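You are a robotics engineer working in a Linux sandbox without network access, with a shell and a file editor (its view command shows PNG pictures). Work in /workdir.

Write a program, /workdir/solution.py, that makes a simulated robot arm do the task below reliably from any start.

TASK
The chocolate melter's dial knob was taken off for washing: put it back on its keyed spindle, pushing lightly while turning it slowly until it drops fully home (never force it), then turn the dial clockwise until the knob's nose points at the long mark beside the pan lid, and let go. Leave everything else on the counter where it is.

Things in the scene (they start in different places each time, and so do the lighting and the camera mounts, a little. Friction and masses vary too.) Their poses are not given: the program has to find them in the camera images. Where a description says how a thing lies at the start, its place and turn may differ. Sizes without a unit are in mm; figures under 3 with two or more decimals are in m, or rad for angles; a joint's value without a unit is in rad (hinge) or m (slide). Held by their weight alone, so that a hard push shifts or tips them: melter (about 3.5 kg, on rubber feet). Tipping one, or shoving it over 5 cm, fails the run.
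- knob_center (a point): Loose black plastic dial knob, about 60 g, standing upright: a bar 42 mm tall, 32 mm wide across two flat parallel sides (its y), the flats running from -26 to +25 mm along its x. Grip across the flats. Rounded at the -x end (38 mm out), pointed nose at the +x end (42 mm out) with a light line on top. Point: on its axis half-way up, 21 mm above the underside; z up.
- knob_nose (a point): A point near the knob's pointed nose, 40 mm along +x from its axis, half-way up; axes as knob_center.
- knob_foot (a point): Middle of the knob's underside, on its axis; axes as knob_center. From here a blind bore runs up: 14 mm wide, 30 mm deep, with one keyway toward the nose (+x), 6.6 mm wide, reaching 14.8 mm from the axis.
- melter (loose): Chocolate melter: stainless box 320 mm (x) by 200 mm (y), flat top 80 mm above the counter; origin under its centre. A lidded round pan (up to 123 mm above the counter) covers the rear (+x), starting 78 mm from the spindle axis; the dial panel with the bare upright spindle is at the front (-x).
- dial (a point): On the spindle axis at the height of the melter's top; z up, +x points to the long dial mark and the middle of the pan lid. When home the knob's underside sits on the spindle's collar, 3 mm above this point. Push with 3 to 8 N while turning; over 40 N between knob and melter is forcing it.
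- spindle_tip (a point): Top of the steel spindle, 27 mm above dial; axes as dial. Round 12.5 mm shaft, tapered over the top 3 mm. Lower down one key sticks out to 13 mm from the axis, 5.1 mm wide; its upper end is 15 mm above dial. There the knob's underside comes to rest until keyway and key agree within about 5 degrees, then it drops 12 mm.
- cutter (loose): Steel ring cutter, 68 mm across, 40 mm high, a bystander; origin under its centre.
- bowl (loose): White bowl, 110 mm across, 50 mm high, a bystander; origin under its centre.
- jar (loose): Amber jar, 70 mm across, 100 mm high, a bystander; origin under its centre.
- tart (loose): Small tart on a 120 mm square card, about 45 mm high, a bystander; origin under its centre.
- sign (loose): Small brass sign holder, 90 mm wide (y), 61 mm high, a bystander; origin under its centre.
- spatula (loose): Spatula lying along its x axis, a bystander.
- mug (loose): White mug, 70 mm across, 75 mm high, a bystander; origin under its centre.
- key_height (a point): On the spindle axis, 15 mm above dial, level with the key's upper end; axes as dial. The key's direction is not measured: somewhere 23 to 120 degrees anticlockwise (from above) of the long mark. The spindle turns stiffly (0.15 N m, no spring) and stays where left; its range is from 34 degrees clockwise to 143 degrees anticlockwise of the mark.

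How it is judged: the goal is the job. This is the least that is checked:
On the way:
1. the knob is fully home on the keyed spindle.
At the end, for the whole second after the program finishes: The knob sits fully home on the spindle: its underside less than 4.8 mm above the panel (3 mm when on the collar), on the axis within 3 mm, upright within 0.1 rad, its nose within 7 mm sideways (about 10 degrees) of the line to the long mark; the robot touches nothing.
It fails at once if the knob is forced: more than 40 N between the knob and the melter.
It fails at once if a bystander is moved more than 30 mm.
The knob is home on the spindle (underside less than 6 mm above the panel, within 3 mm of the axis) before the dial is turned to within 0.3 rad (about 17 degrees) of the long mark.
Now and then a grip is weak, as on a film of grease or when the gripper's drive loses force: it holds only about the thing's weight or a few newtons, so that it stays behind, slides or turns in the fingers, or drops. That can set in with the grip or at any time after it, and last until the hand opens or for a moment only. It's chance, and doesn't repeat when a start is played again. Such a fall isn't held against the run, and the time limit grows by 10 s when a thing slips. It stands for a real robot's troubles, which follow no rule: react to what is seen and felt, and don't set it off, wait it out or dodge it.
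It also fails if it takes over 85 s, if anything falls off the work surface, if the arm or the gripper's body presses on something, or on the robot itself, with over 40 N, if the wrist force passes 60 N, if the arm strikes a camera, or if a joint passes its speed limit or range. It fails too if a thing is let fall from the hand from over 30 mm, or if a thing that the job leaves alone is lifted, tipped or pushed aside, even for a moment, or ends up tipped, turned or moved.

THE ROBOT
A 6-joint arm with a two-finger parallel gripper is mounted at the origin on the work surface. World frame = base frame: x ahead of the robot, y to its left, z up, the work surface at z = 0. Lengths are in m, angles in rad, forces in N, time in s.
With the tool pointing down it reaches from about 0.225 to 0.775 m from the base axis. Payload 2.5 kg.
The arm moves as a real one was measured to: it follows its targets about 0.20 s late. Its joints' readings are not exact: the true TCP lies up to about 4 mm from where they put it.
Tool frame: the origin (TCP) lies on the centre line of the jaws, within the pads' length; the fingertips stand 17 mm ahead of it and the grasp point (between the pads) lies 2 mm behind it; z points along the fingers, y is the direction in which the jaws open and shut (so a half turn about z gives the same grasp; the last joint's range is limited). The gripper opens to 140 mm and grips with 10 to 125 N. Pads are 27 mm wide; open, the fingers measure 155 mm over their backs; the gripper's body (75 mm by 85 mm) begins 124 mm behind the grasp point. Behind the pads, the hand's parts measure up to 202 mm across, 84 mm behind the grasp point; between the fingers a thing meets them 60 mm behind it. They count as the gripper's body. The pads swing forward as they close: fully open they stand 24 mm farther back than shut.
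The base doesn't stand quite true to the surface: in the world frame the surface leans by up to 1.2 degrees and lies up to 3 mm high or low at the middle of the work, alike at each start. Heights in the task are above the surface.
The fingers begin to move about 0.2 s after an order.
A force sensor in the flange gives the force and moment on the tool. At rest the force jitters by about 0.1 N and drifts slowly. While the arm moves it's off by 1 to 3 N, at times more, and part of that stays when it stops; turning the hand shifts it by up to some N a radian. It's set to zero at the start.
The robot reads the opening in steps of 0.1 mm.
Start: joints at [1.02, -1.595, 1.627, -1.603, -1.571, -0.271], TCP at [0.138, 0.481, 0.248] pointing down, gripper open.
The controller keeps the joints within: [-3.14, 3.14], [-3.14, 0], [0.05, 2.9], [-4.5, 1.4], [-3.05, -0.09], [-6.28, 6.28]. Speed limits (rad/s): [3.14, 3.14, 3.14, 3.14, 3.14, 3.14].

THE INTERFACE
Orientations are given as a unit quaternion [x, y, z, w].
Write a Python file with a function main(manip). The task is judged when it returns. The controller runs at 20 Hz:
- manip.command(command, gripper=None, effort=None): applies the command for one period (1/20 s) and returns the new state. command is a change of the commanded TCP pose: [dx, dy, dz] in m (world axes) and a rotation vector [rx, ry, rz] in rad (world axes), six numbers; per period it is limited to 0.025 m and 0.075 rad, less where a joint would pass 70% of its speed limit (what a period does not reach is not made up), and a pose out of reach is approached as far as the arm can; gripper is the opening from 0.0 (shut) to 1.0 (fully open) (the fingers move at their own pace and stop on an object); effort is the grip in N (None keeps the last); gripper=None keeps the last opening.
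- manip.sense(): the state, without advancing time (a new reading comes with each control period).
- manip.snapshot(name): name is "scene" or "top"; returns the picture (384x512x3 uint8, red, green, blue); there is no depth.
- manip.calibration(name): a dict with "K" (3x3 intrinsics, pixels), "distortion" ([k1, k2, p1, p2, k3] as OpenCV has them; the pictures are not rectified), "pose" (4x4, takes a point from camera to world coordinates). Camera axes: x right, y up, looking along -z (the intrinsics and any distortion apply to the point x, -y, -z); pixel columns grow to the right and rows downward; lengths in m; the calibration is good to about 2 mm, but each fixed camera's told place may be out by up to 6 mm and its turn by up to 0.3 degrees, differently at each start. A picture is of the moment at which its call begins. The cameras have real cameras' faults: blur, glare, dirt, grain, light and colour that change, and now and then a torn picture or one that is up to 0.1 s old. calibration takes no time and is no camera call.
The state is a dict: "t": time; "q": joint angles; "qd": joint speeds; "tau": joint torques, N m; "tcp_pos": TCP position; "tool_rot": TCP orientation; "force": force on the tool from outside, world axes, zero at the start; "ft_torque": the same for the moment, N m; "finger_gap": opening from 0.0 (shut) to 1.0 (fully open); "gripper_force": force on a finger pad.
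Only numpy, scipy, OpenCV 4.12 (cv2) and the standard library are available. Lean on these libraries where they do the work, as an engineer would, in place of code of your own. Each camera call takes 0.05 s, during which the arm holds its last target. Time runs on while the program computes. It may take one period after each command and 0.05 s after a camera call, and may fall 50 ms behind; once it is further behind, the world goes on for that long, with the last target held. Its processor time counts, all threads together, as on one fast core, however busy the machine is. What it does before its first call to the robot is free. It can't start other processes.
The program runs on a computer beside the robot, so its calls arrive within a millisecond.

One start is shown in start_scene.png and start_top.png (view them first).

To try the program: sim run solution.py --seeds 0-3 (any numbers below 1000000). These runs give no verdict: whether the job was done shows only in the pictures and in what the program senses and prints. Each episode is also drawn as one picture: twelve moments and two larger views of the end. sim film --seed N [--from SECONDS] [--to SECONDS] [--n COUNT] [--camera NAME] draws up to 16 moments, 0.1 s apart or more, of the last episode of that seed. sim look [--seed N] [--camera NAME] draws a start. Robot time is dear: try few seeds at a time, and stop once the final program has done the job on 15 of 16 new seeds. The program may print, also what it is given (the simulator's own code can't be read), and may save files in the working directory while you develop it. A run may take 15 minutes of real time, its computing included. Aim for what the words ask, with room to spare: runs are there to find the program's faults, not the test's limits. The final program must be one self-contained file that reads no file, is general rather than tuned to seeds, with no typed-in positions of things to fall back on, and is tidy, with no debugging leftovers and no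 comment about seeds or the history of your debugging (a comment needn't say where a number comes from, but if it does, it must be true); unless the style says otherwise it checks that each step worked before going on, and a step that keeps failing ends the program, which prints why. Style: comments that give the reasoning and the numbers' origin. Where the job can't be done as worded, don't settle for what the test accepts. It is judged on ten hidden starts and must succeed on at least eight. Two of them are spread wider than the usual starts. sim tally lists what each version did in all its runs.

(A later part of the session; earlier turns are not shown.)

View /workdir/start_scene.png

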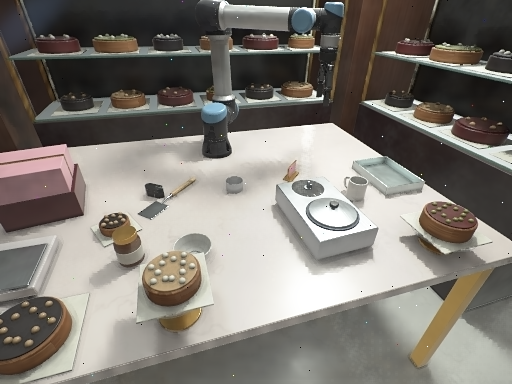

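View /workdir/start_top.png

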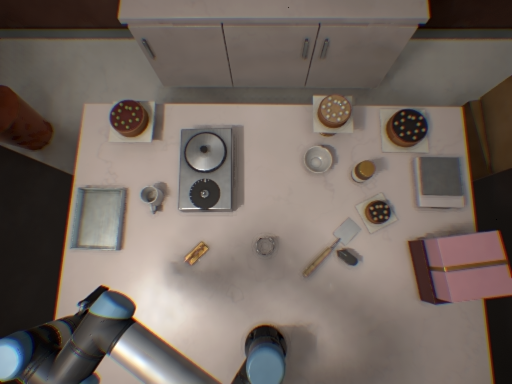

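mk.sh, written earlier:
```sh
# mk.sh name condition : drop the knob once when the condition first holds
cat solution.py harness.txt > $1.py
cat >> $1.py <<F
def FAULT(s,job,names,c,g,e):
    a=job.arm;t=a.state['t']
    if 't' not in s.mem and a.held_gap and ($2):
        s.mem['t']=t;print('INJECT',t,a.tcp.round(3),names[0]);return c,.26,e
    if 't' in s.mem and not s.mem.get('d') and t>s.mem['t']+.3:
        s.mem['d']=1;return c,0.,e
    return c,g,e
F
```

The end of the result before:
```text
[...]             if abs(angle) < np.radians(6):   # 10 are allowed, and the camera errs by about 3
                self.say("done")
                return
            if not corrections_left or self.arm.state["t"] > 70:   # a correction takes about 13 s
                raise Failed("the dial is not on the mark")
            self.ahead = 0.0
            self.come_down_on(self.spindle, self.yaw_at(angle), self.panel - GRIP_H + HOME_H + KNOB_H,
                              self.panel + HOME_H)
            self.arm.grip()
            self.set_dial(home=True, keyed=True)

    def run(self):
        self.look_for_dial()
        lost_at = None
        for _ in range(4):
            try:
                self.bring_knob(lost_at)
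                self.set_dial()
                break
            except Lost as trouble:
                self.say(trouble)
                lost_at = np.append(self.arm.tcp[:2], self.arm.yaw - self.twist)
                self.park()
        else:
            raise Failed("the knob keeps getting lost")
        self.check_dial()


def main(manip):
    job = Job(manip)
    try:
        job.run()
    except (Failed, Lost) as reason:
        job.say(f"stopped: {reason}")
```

```bash
cd /workdir; sim run solution.py --seeds 200-207 | grep -v drawn
```

```text
seed 200: ran (50.93 s, 0.78 s of it while the program computed)
  peaks (forces smoothed over 0.04 s; joint_speed as a share of its limit): {'wrist_N': 6.61, 'joint_speed': 0.42}
  printed:
     10.5 s  knob lifted
     31.8 s  spindle felt [ 4.1 -2.3] mm from where it was seen, grip -3.5 mm ahead of the bore
     35.8 s  knob on the spindle
     41.2 s  knob home at 83 degrees, 3.0 mm above the panel
     49.4 s  the knob's line is 0.0 degrees from the mark
     49.4 s  done
seed 201: ran (50.05 s, 0.8 s of it while the program computed)
  peaks (forces smoothed over 0.04 s; joint_speed as a share of its limit): {'wrist_N': 8.55, 'joint_speed': 0.43}
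  printed:
     10.9 s  knob lifted
     31.7 s  spindle felt [ 1.3 -5.2] mm from where it was seen, grip 8.1 mm ahead of the bore
     35.8 s  knob on the spindle
     40.2 s  knob home at 95 degrees, 2.7 mm above the panel
     48.5 s  the knob's line is 0.5 degrees from the mark
     48.5 s  done
seed 202: ran (51.42 s, 0.77 s of it while the program computed)
  peaks (forces smoothed over 0.04 s; joint_speed as a share of its limit): {'wrist_N': 9.63, 'joint_speed': 0.64}
  printed:
     10.9 s  knob lifted
     32.1 s  spindle felt [-1.7  1.9] mm from where it was seen, grip 3.8 mm ahead of the bore
     36.2 s  knob on the spindle
     43.6 s  knob home at 54 degrees, 2.8 mm above the panel
     49.9 s  the knob's line is 2.5 degrees from the mark
     49.9 s  done
seed 203: ran (64.14 s, 0.79 s of it while the program computed)
  peaks (forces smoothed over 0.04 s; joint_speed as a share of its limit): {'wrist_N': 8.91, 'joint_speed': 0.43}
  printed:
      8.7 s  the grip is weak: gripping afresh
     11.3 s  knob lifted
     15.9 s  gripping the knob afresh on the panel
     23.0 s  the grip gave way
     28.4 s  gripping the knob afresh on the panel
     44.8 s  spindle felt [ 3.4 -7.4] mm from where it was seen, grip -3.0 mm ahead of the bore
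     48.8 s  knob on the spindle
     56.0 s  knob home at 57 degrees, 3.2 mm above the panel
     62.6 s  the knob's line is -1.5 degrees from the mark
     62.6 s  done
seed 204: ran (52.26 s, 0.76 s of it while the program computed)
  peaks (forces smoothed over 0.04 s; joint_speed as a share of its limit): {'wrist_N': 8.46, 'joint_speed': 0.42}
  printed:
     10.3 s  knob lifted
     31.2 s  spindle felt [-2.7  1.3] mm from where it was seen, grip 4.0 mm ahead of the bore
     35.3 s  knob on the spindle
     44.7 s  knob home at 26 degrees, 2.7 mm above the panel
     50.7 s  the knob's line is 3.0 degrees from the mark
     50.7 s  done
seed 205: ran (50.37 s, 0.77 s of it while the program computed)
  peaks (forces smoothed over 0.04 s; joint_speed as a share of its limit): {'wrist_N': 7.04, 'joint_speed': 0.43}
  printed:
     10.8 s  knob lifted
     31.3 s  spindle felt [ 0.4 -3.2] mm from where it was seen, grip 1.7 mm ahead of the bore
     35.3 s  knob on the spindle
     41.8 s  knob home at 68 degrees, 2.9 mm above the panel
     48.8 s  the knob's line is 0.5 degrees from the mark
     48.8 s  done
seed 206: ran (50.56 s, 0.76 s of it while the program computed)
  peaks (forces smoothed over 0.04 s; joint_speed as a share of its limit): {'wrist_N': 7.0, 'joint_speed': 0.6}
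  printed:
      9.0 s  the grip is weak: gripping afresh
     11.5 s  knob lifted
     32.9 s  spindle felt [ 2.8 -3.4] mm from where it was seen, grip 1.7 mm ahead of the bore
     37.1 s  knob on the spindle
     40.3 s  knob home at 113 degrees, 2.5 mm above the panel
     49.0 s  the knob's line is -0.5 degrees from the mark
     49.0 s  done
seed 207: ran (49.58 s, 0.78 s of it while the program computed)
  peaks (forces smoothed over 0.04 s; joint_speed as a share of its limit): {'wrist_N': 6.82, 'joint_speed': 0.57}
  printed:
     10.6 s  knob lifted
     31.6 s  spindle felt [ 6.  -4.2] mm from where it was seen, grip -5.5 mm ahead of the bore
     35.6 s  knob on the spindle
     39.3 s  knob home at 106 degrees, 3.0 mm above the panel
     48.0 s  the knob's line is 0.5 degrees from the mark
     48.0 s  done
8 run
```

```bash
cd /workdir; sim run solution.py --seeds 208-215
```

```text
seed 208: ran (48.53 s, 0.78 s of it while the program computed)
  peaks (forces smoothed over 0.04 s; joint_speed as a share of its limit): {'wrist_N': 7.64, 'joint_speed': 0.43}
  printed:
     10.4 s  knob lifted
     31.1 s  spindle felt [ 1.9 -4.7] mm from where it was seen, grip 4.0 mm ahead of the bore
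     35.1 s  knob on the spindle
     38.0 s  knob home at 117 degrees, 2.9 mm above the panel
     47.0 s  the knob's line is -3.5 degrees from the mark
     47.0 s  done
seed 209: ran (53.08 s, 0.78 s of it while the program computed)
  peaks (forces smoothed over 0.04 s; joint_speed as a share of its limit): {'wrist_N': 7.08, 'joint_speed': 0.62}
  printed:
     10.1 s  knob lifted
     32.4 s  spindle felt [0.7 4.4] mm from where it was seen, grip 0.8 mm ahead of the bore
     36.6 s  knob on the spindle
     44.9 s  knob home at 40 degrees, 2.4 mm above the panel
     51.5 s  the knob's line is 0.0 degrees from the mark
     51.5 s  done
seed 210: ran (52.88 s, 0.78 s of it while the program computed)
  peaks (forces smoothed over 0.04 s; joint_speed as a share of its limit): {'wrist_N': 8.49, 'joint_speed': 0.44}
  printed:
     10.9 s  knob lifted
     32.6 s  spindle felt [-1.1  3.5] mm from where it was seen, grip 2.2 mm ahead of the bore
     36.6 s  knob on the spindle
     45.8 s  knob home at 28 degrees, 3.2 mm above the panel
     51.3 s  the knob's line is -1.0 degrees from the mark
     51.3 s  done
seed 211: ran (50.53 s, 0.78 s of it while the program computed)
  peaks (forces smoothed over 0.04 s; joint_speed as a share of its limit): {'wrist_N': 7.94, 'joint_speed': 0.56}
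  printed:
     10.1 s  knob lifted
     31.2 s  spindle felt [ 7.3 -0.8] mm from where it was seen, grip 6.5 mm ahead of the bore
     35.3 s  knob on the spindle
     42.4 s  knob home at 59 degrees, 2.5 mm above the panel
     49.0 s  the knob's line is 0.0 degrees from the mark
     49.0 s  done
seed 212: ran (50.57 s, 0.77 s of it while the program computed)
  peaks (forces smoothed over 0.04 s; joint_speed as a share of its limit): {'wrist_N': 9.35, 'joint_speed': 0.44}
  printed:
     10.1 s  knob lifted
     30.6 s  spindle felt [-1.4 -2.1] mm from where it was seen, grip 3.0 mm ahead of the bore
     34.6 s  knob on the spindle
     42.7 s  knob home at 45 degrees, 3.1 mm above the panel
     49.0 s  the knob's line is 0.0 degrees from the mark
     49.0 s  done
seed 213: ran (52.28 s, 0.78 s of it while the program computed)
  peaks (forces smoothed over 0.04 s; joint_speed as a share of its limit): {'wrist_N': 7.56, 'joint_speed': 0.54}
  printed:
     10.7 s  knob lifted
     32.5 s  spindle felt [ 6.7 -6.4] mm from where it was seen, grip -0.9 mm ahead of the bore
     36.6 s  knob on the spindle
     43.3 s  knob home at 64 degrees, 2.7 mm above the panel
     50.7 s  the knob's line is 1.0 degrees from the mark
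     50.7 s  done
seed 214: ran (51.53 s, 0.78 s of it while the program computed)
  peaks (forces smoothed over 0.04 s; joint_speed as a share of its limit): {'wrist_N': 8.33, 'joint_speed': 0.5}
  printed:
      9.9 s  knob lifted
     32.6 s  spindle felt [ 2.9 -2. ] mm from where it was seen, grip -0.1 mm ahead of the bore
     36.6 s  knob on the spindle
     42.8 s  knob home at 71 degrees, 3.1 mm above the panel
     50.0 s  the knob's line is -1.0 degrees from the mark
     50.0 s  done
seed 215: ran (49.61 s, 0.76 s of it while the program computed)
  peaks (forces smoothed over 0.04 s; joint_speed as a share of its limit): {'wrist_N': 7.73, 'joint_speed': 0.54}
  printed:
     10.4 s  knob lifted
     30.9 s  spindle felt [-0.1 -7.7] mm from where it was seen, grip 0.0 mm ahead of the bore
     35.1 s  knob on the spindle
     40.8 s  knob home at 77 degrees, 2.6 mm above the panel
     48.1 s  the knob's line is 1.5 degrees from the mark
     48.1 s  done
seed 208 drawn, picture: /workdir/pics/film_62_208.png
seed 209 drawn, picture: /workdir/pics/film_62_209.png
seed 210 drawn, picture: /workdir/pics/film_62_210.png
seed 211 drawn, picture: /workdir/pics/film_62_211.png
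seed 212 drawn, picture: /workdir/pics/film_62_212.png
seed 213 drawn, picture: /workdir/pics/film_62_213.png
seed 214 drawn, picture: /workdir/pics/film_62_214.png
seed 215 drawn, picture: /workdir/pics/film_62_215.png
8 run
```

```bash
cd /workdir; python3 - <<'E'
import cv2,glob,numpy as np
t=[];u=[]
for s in range(200,216):
    im=cv2.imread(sorted(glob.glob(f'pics/film_*_{s}.png'))[-1])
    t.append(cv2.resize(im[675+110:675+350,110:510],None,fx=1.1,fy=1.1))
    a,b=im[60:200,20:300],im[450+60:450+200,920:1200]
    u.append(np.hstack([a,b]))
cv2.imwrite('pics/ends.png',np.vstack([np.hstack(t[i:i+4]) for i in range(0,16,4)]))
cv2.imwrite('pics/ba.png',cv2.resize(np.vstack([np.hstack(u[i:i+2]) for i in range(0,16,2)]),None,fx=1.4,fy=1.4))
E
sh mk.sh fD "names[0]=='touch_spindle' and job.angle>2"; sim run fD.py --seeds 7; sim tally
```

View /workdir/pics/ends.png

View /workdir/pics/ba.png

```text
seed 7: ran (80.33 s, 2.23 s of it while the program computed)
  peaks (forces smoothed over 0.04 s; joint_speed as a share of its limit): {'wrist_N': 7.34, 'joint_speed': 0.56}
  printed:
     10.8 s  knob lifted
    INJECT 23.6667 [0.557 0.08  0.147] touch_spindle
     24.1 s  the grip gave way
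     24.4 s  the knob left the fingers
     37.7 s  knob lifted
     43.6 s  gripping the knob afresh on the panel
     60.5 s  spindle felt [ 1.9 -2.3] mm from where it was seen, grip 6.3 mm ahead of the bore
     64.5 s  knob on the spindle
     71.8 s  knob home at 56 degrees, 3.1 mm above the panel
     78.7 s  the knob's line is 2.0 degrees from the mark
     78.7 s  done
    logs/r24482626.pk
seed 7 drawn, picture: /workdir/pics/film_63_7.png
1 run
versions 1-8: 31 runs
version 9, fD.py: 1 runs, on seeds 7; peak wrist force 5 N, highest fall 18 mm, largest shift of a thing to be left alone 0 mm
version 10, fC.py: 1 runs, on seeds 6; peak wrist force 23 N, highest fall 14 mm, largest shift of a thing to be left alone 0 mm
version 11, fD.py: 1 runs, on seeds 7; peak wrist force 5 N, highest fall 14 mm, largest shift of a thing to be left alone 0 mm
version 12, fE.py: 1 runs, on seeds 8; peak wrist force 8 N, highest fall 2 mm, largest shift of a thing to be left alone 0 mm
version 13, fF.py: 1 runs, on seeds 9; peak wrist force 12 N, highest fall 2 mm, largest shift of a thing to be left alone 0 mm
version 14, fD.py: 1 runs, on seeds 7; peak wrist force 9 N, highest fall 18 mm, largest shift of a thing to be left alone 0 mm
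version 15, fA.py: 1 runs, on seeds 10; peak wrist force 5 N, highest fall 47 mm, largest shift of a thing to be left alone 0 mm
version 16, fG.py: 1 runs, on seeds 11; peak wrist force 10 N, highest fall 0 mm, largest shift of a thing to be left alone 0 mm
version 17, fH.py: 1 runs, on seeds 12; peak wrist force 7 N, highest fall 0 mm, largest shift of a thing to be left alone 0 mm
version 18, dev.py: 6 runs, on seeds 100-105; peak wrist force 9 N, highest fall 0 mm, largest shift of a thing to be left alone 0 mm
version 19, solution.py as it stands: 16 runs, on seeds 200-215; peak wrist force 10 N, highest fall 0 mm, largest shift of a thing to be left alone 0 mm
version 20, fD.py: 1 runs, on seeds 7; peak wrist force 7 N, highest fall 15 mm, largest shift of a thing to be left alone 0 mm
```

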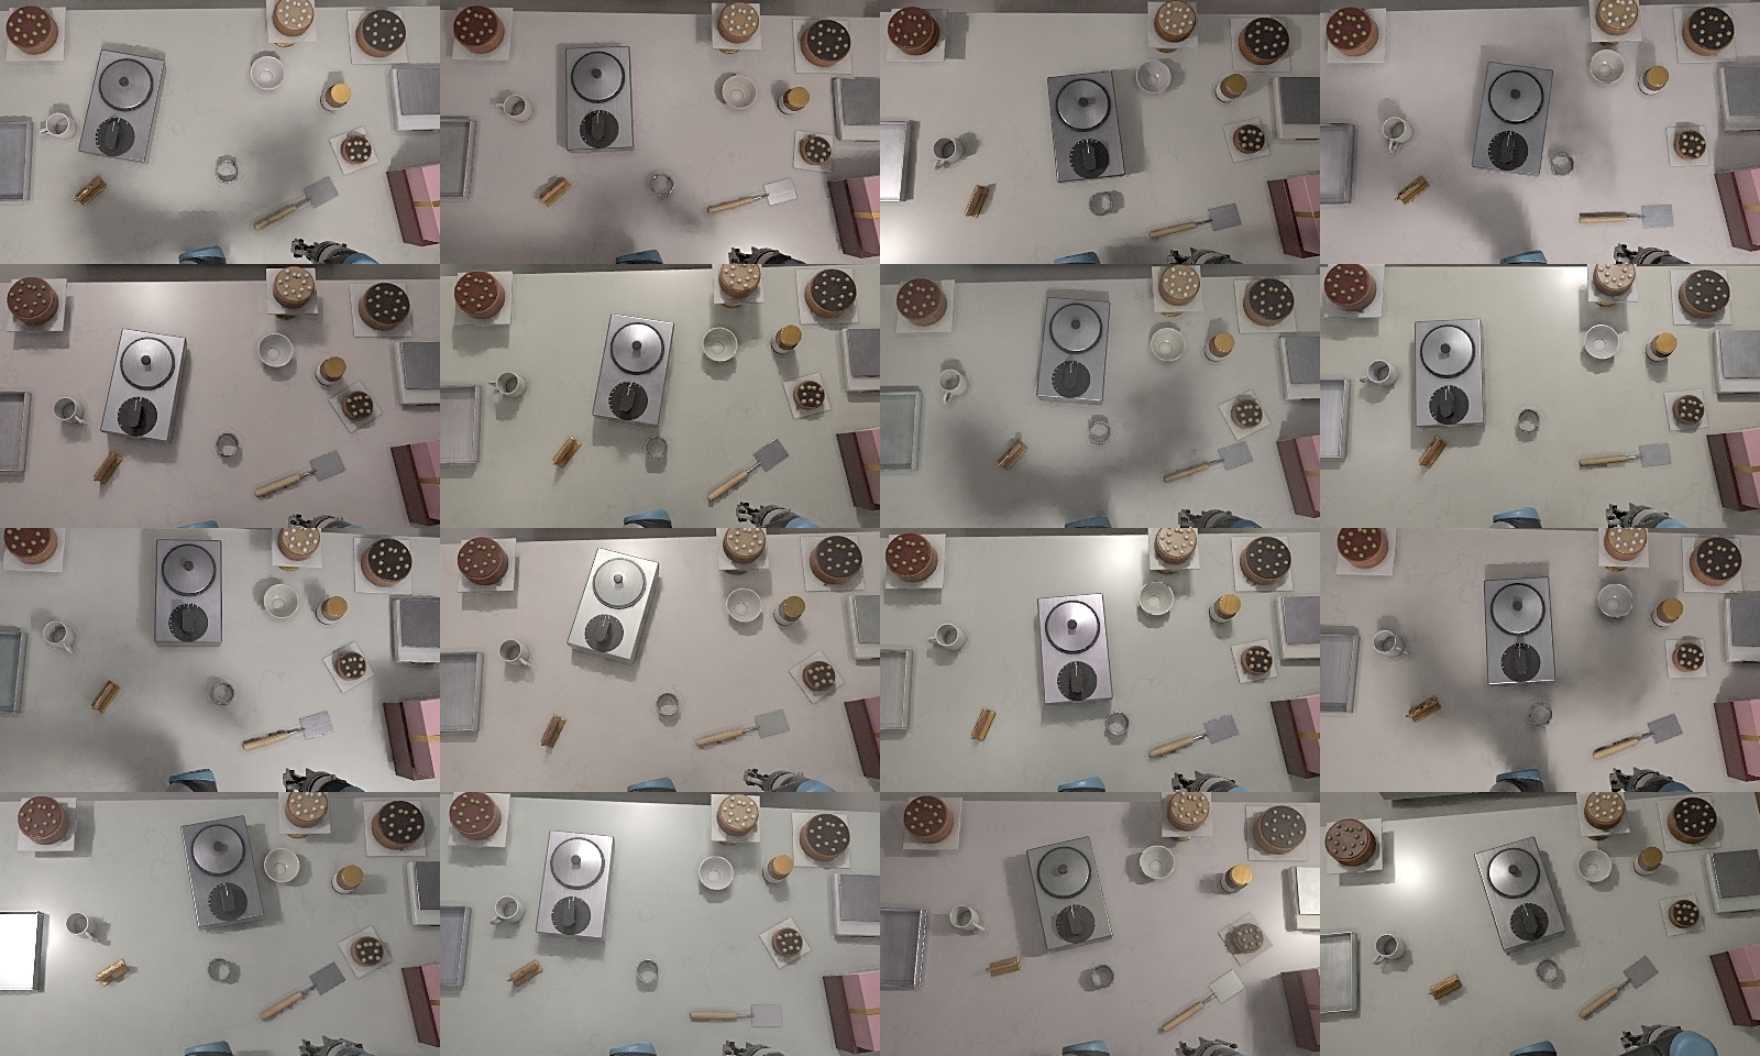

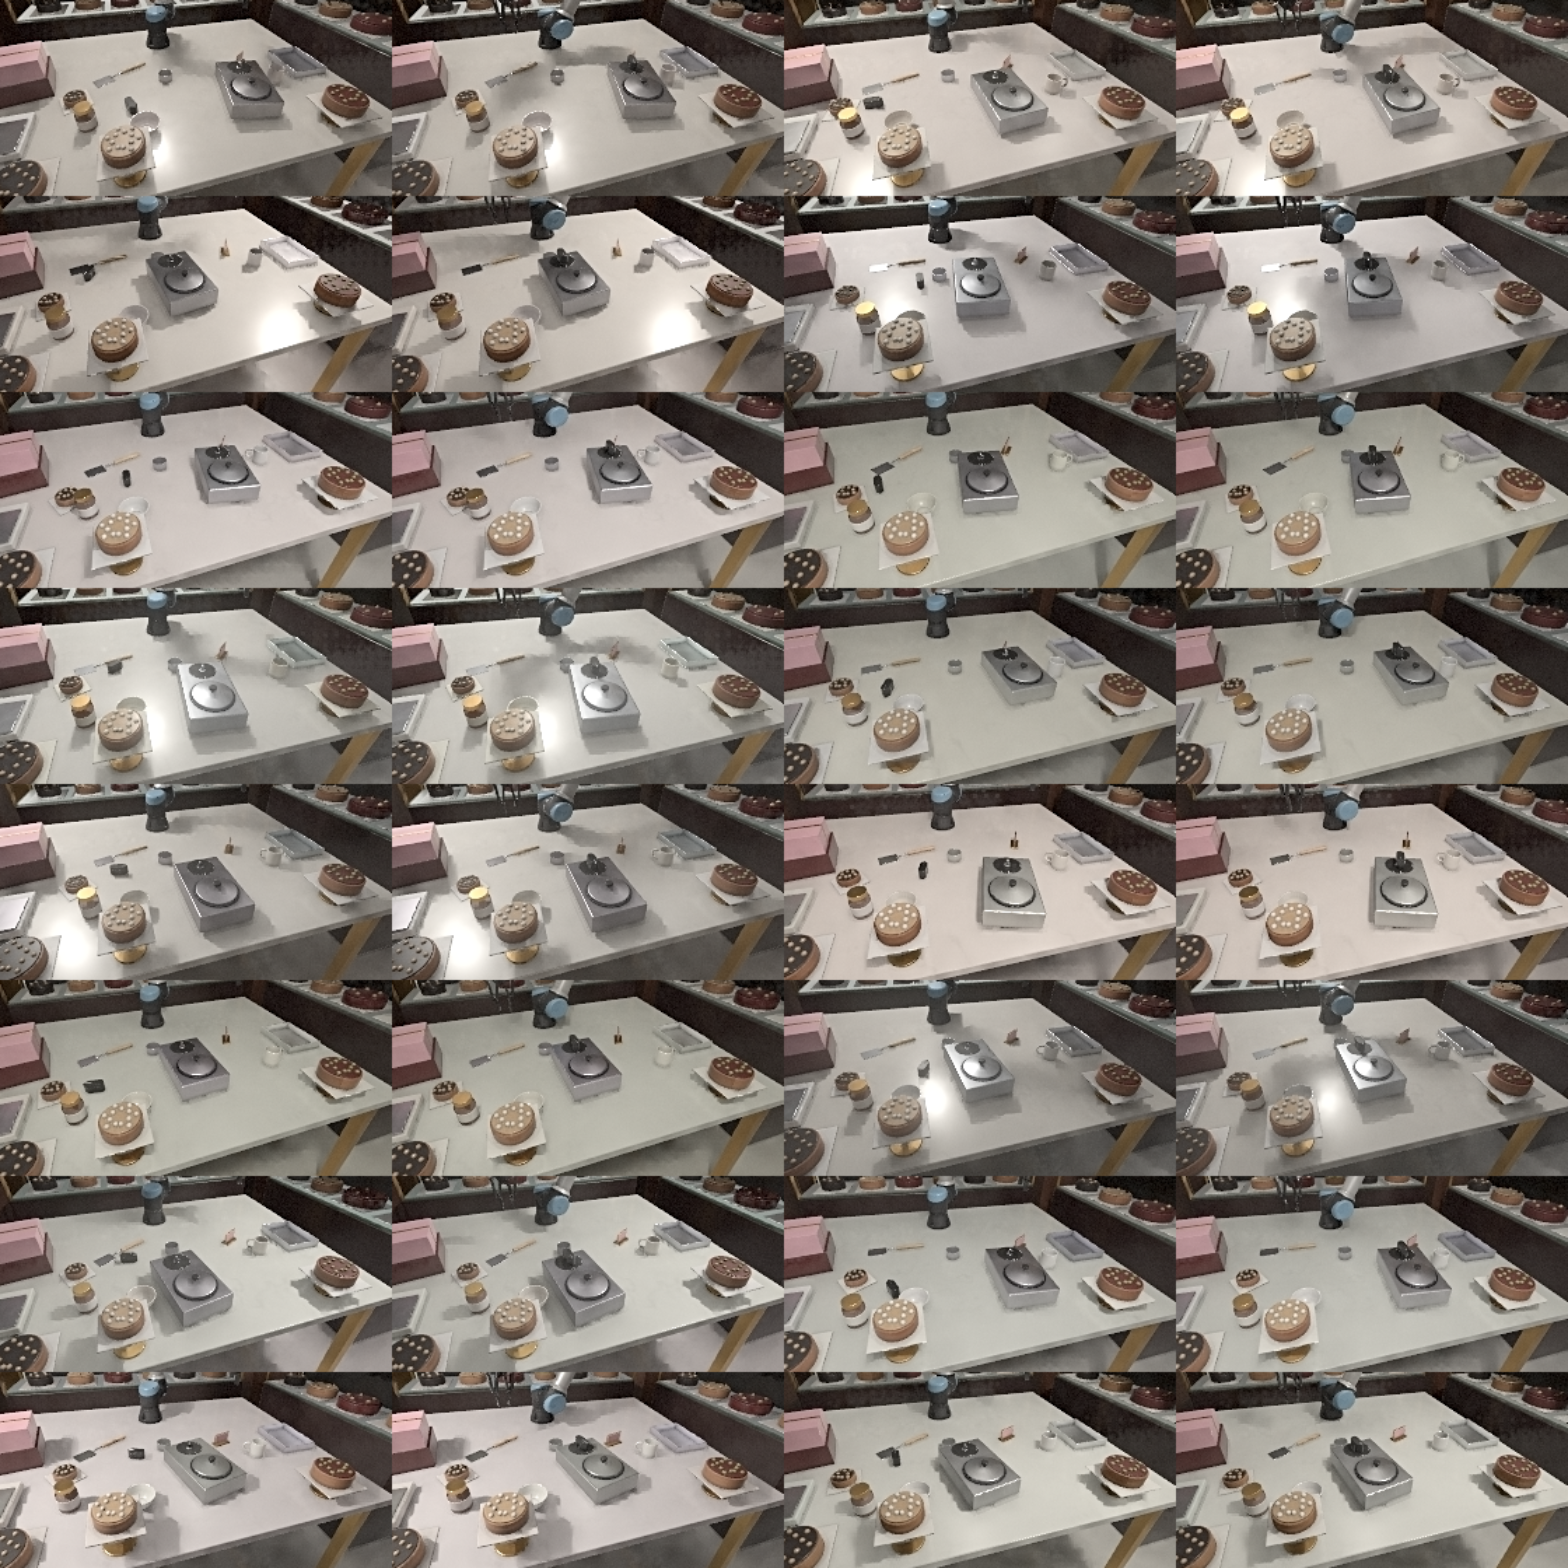

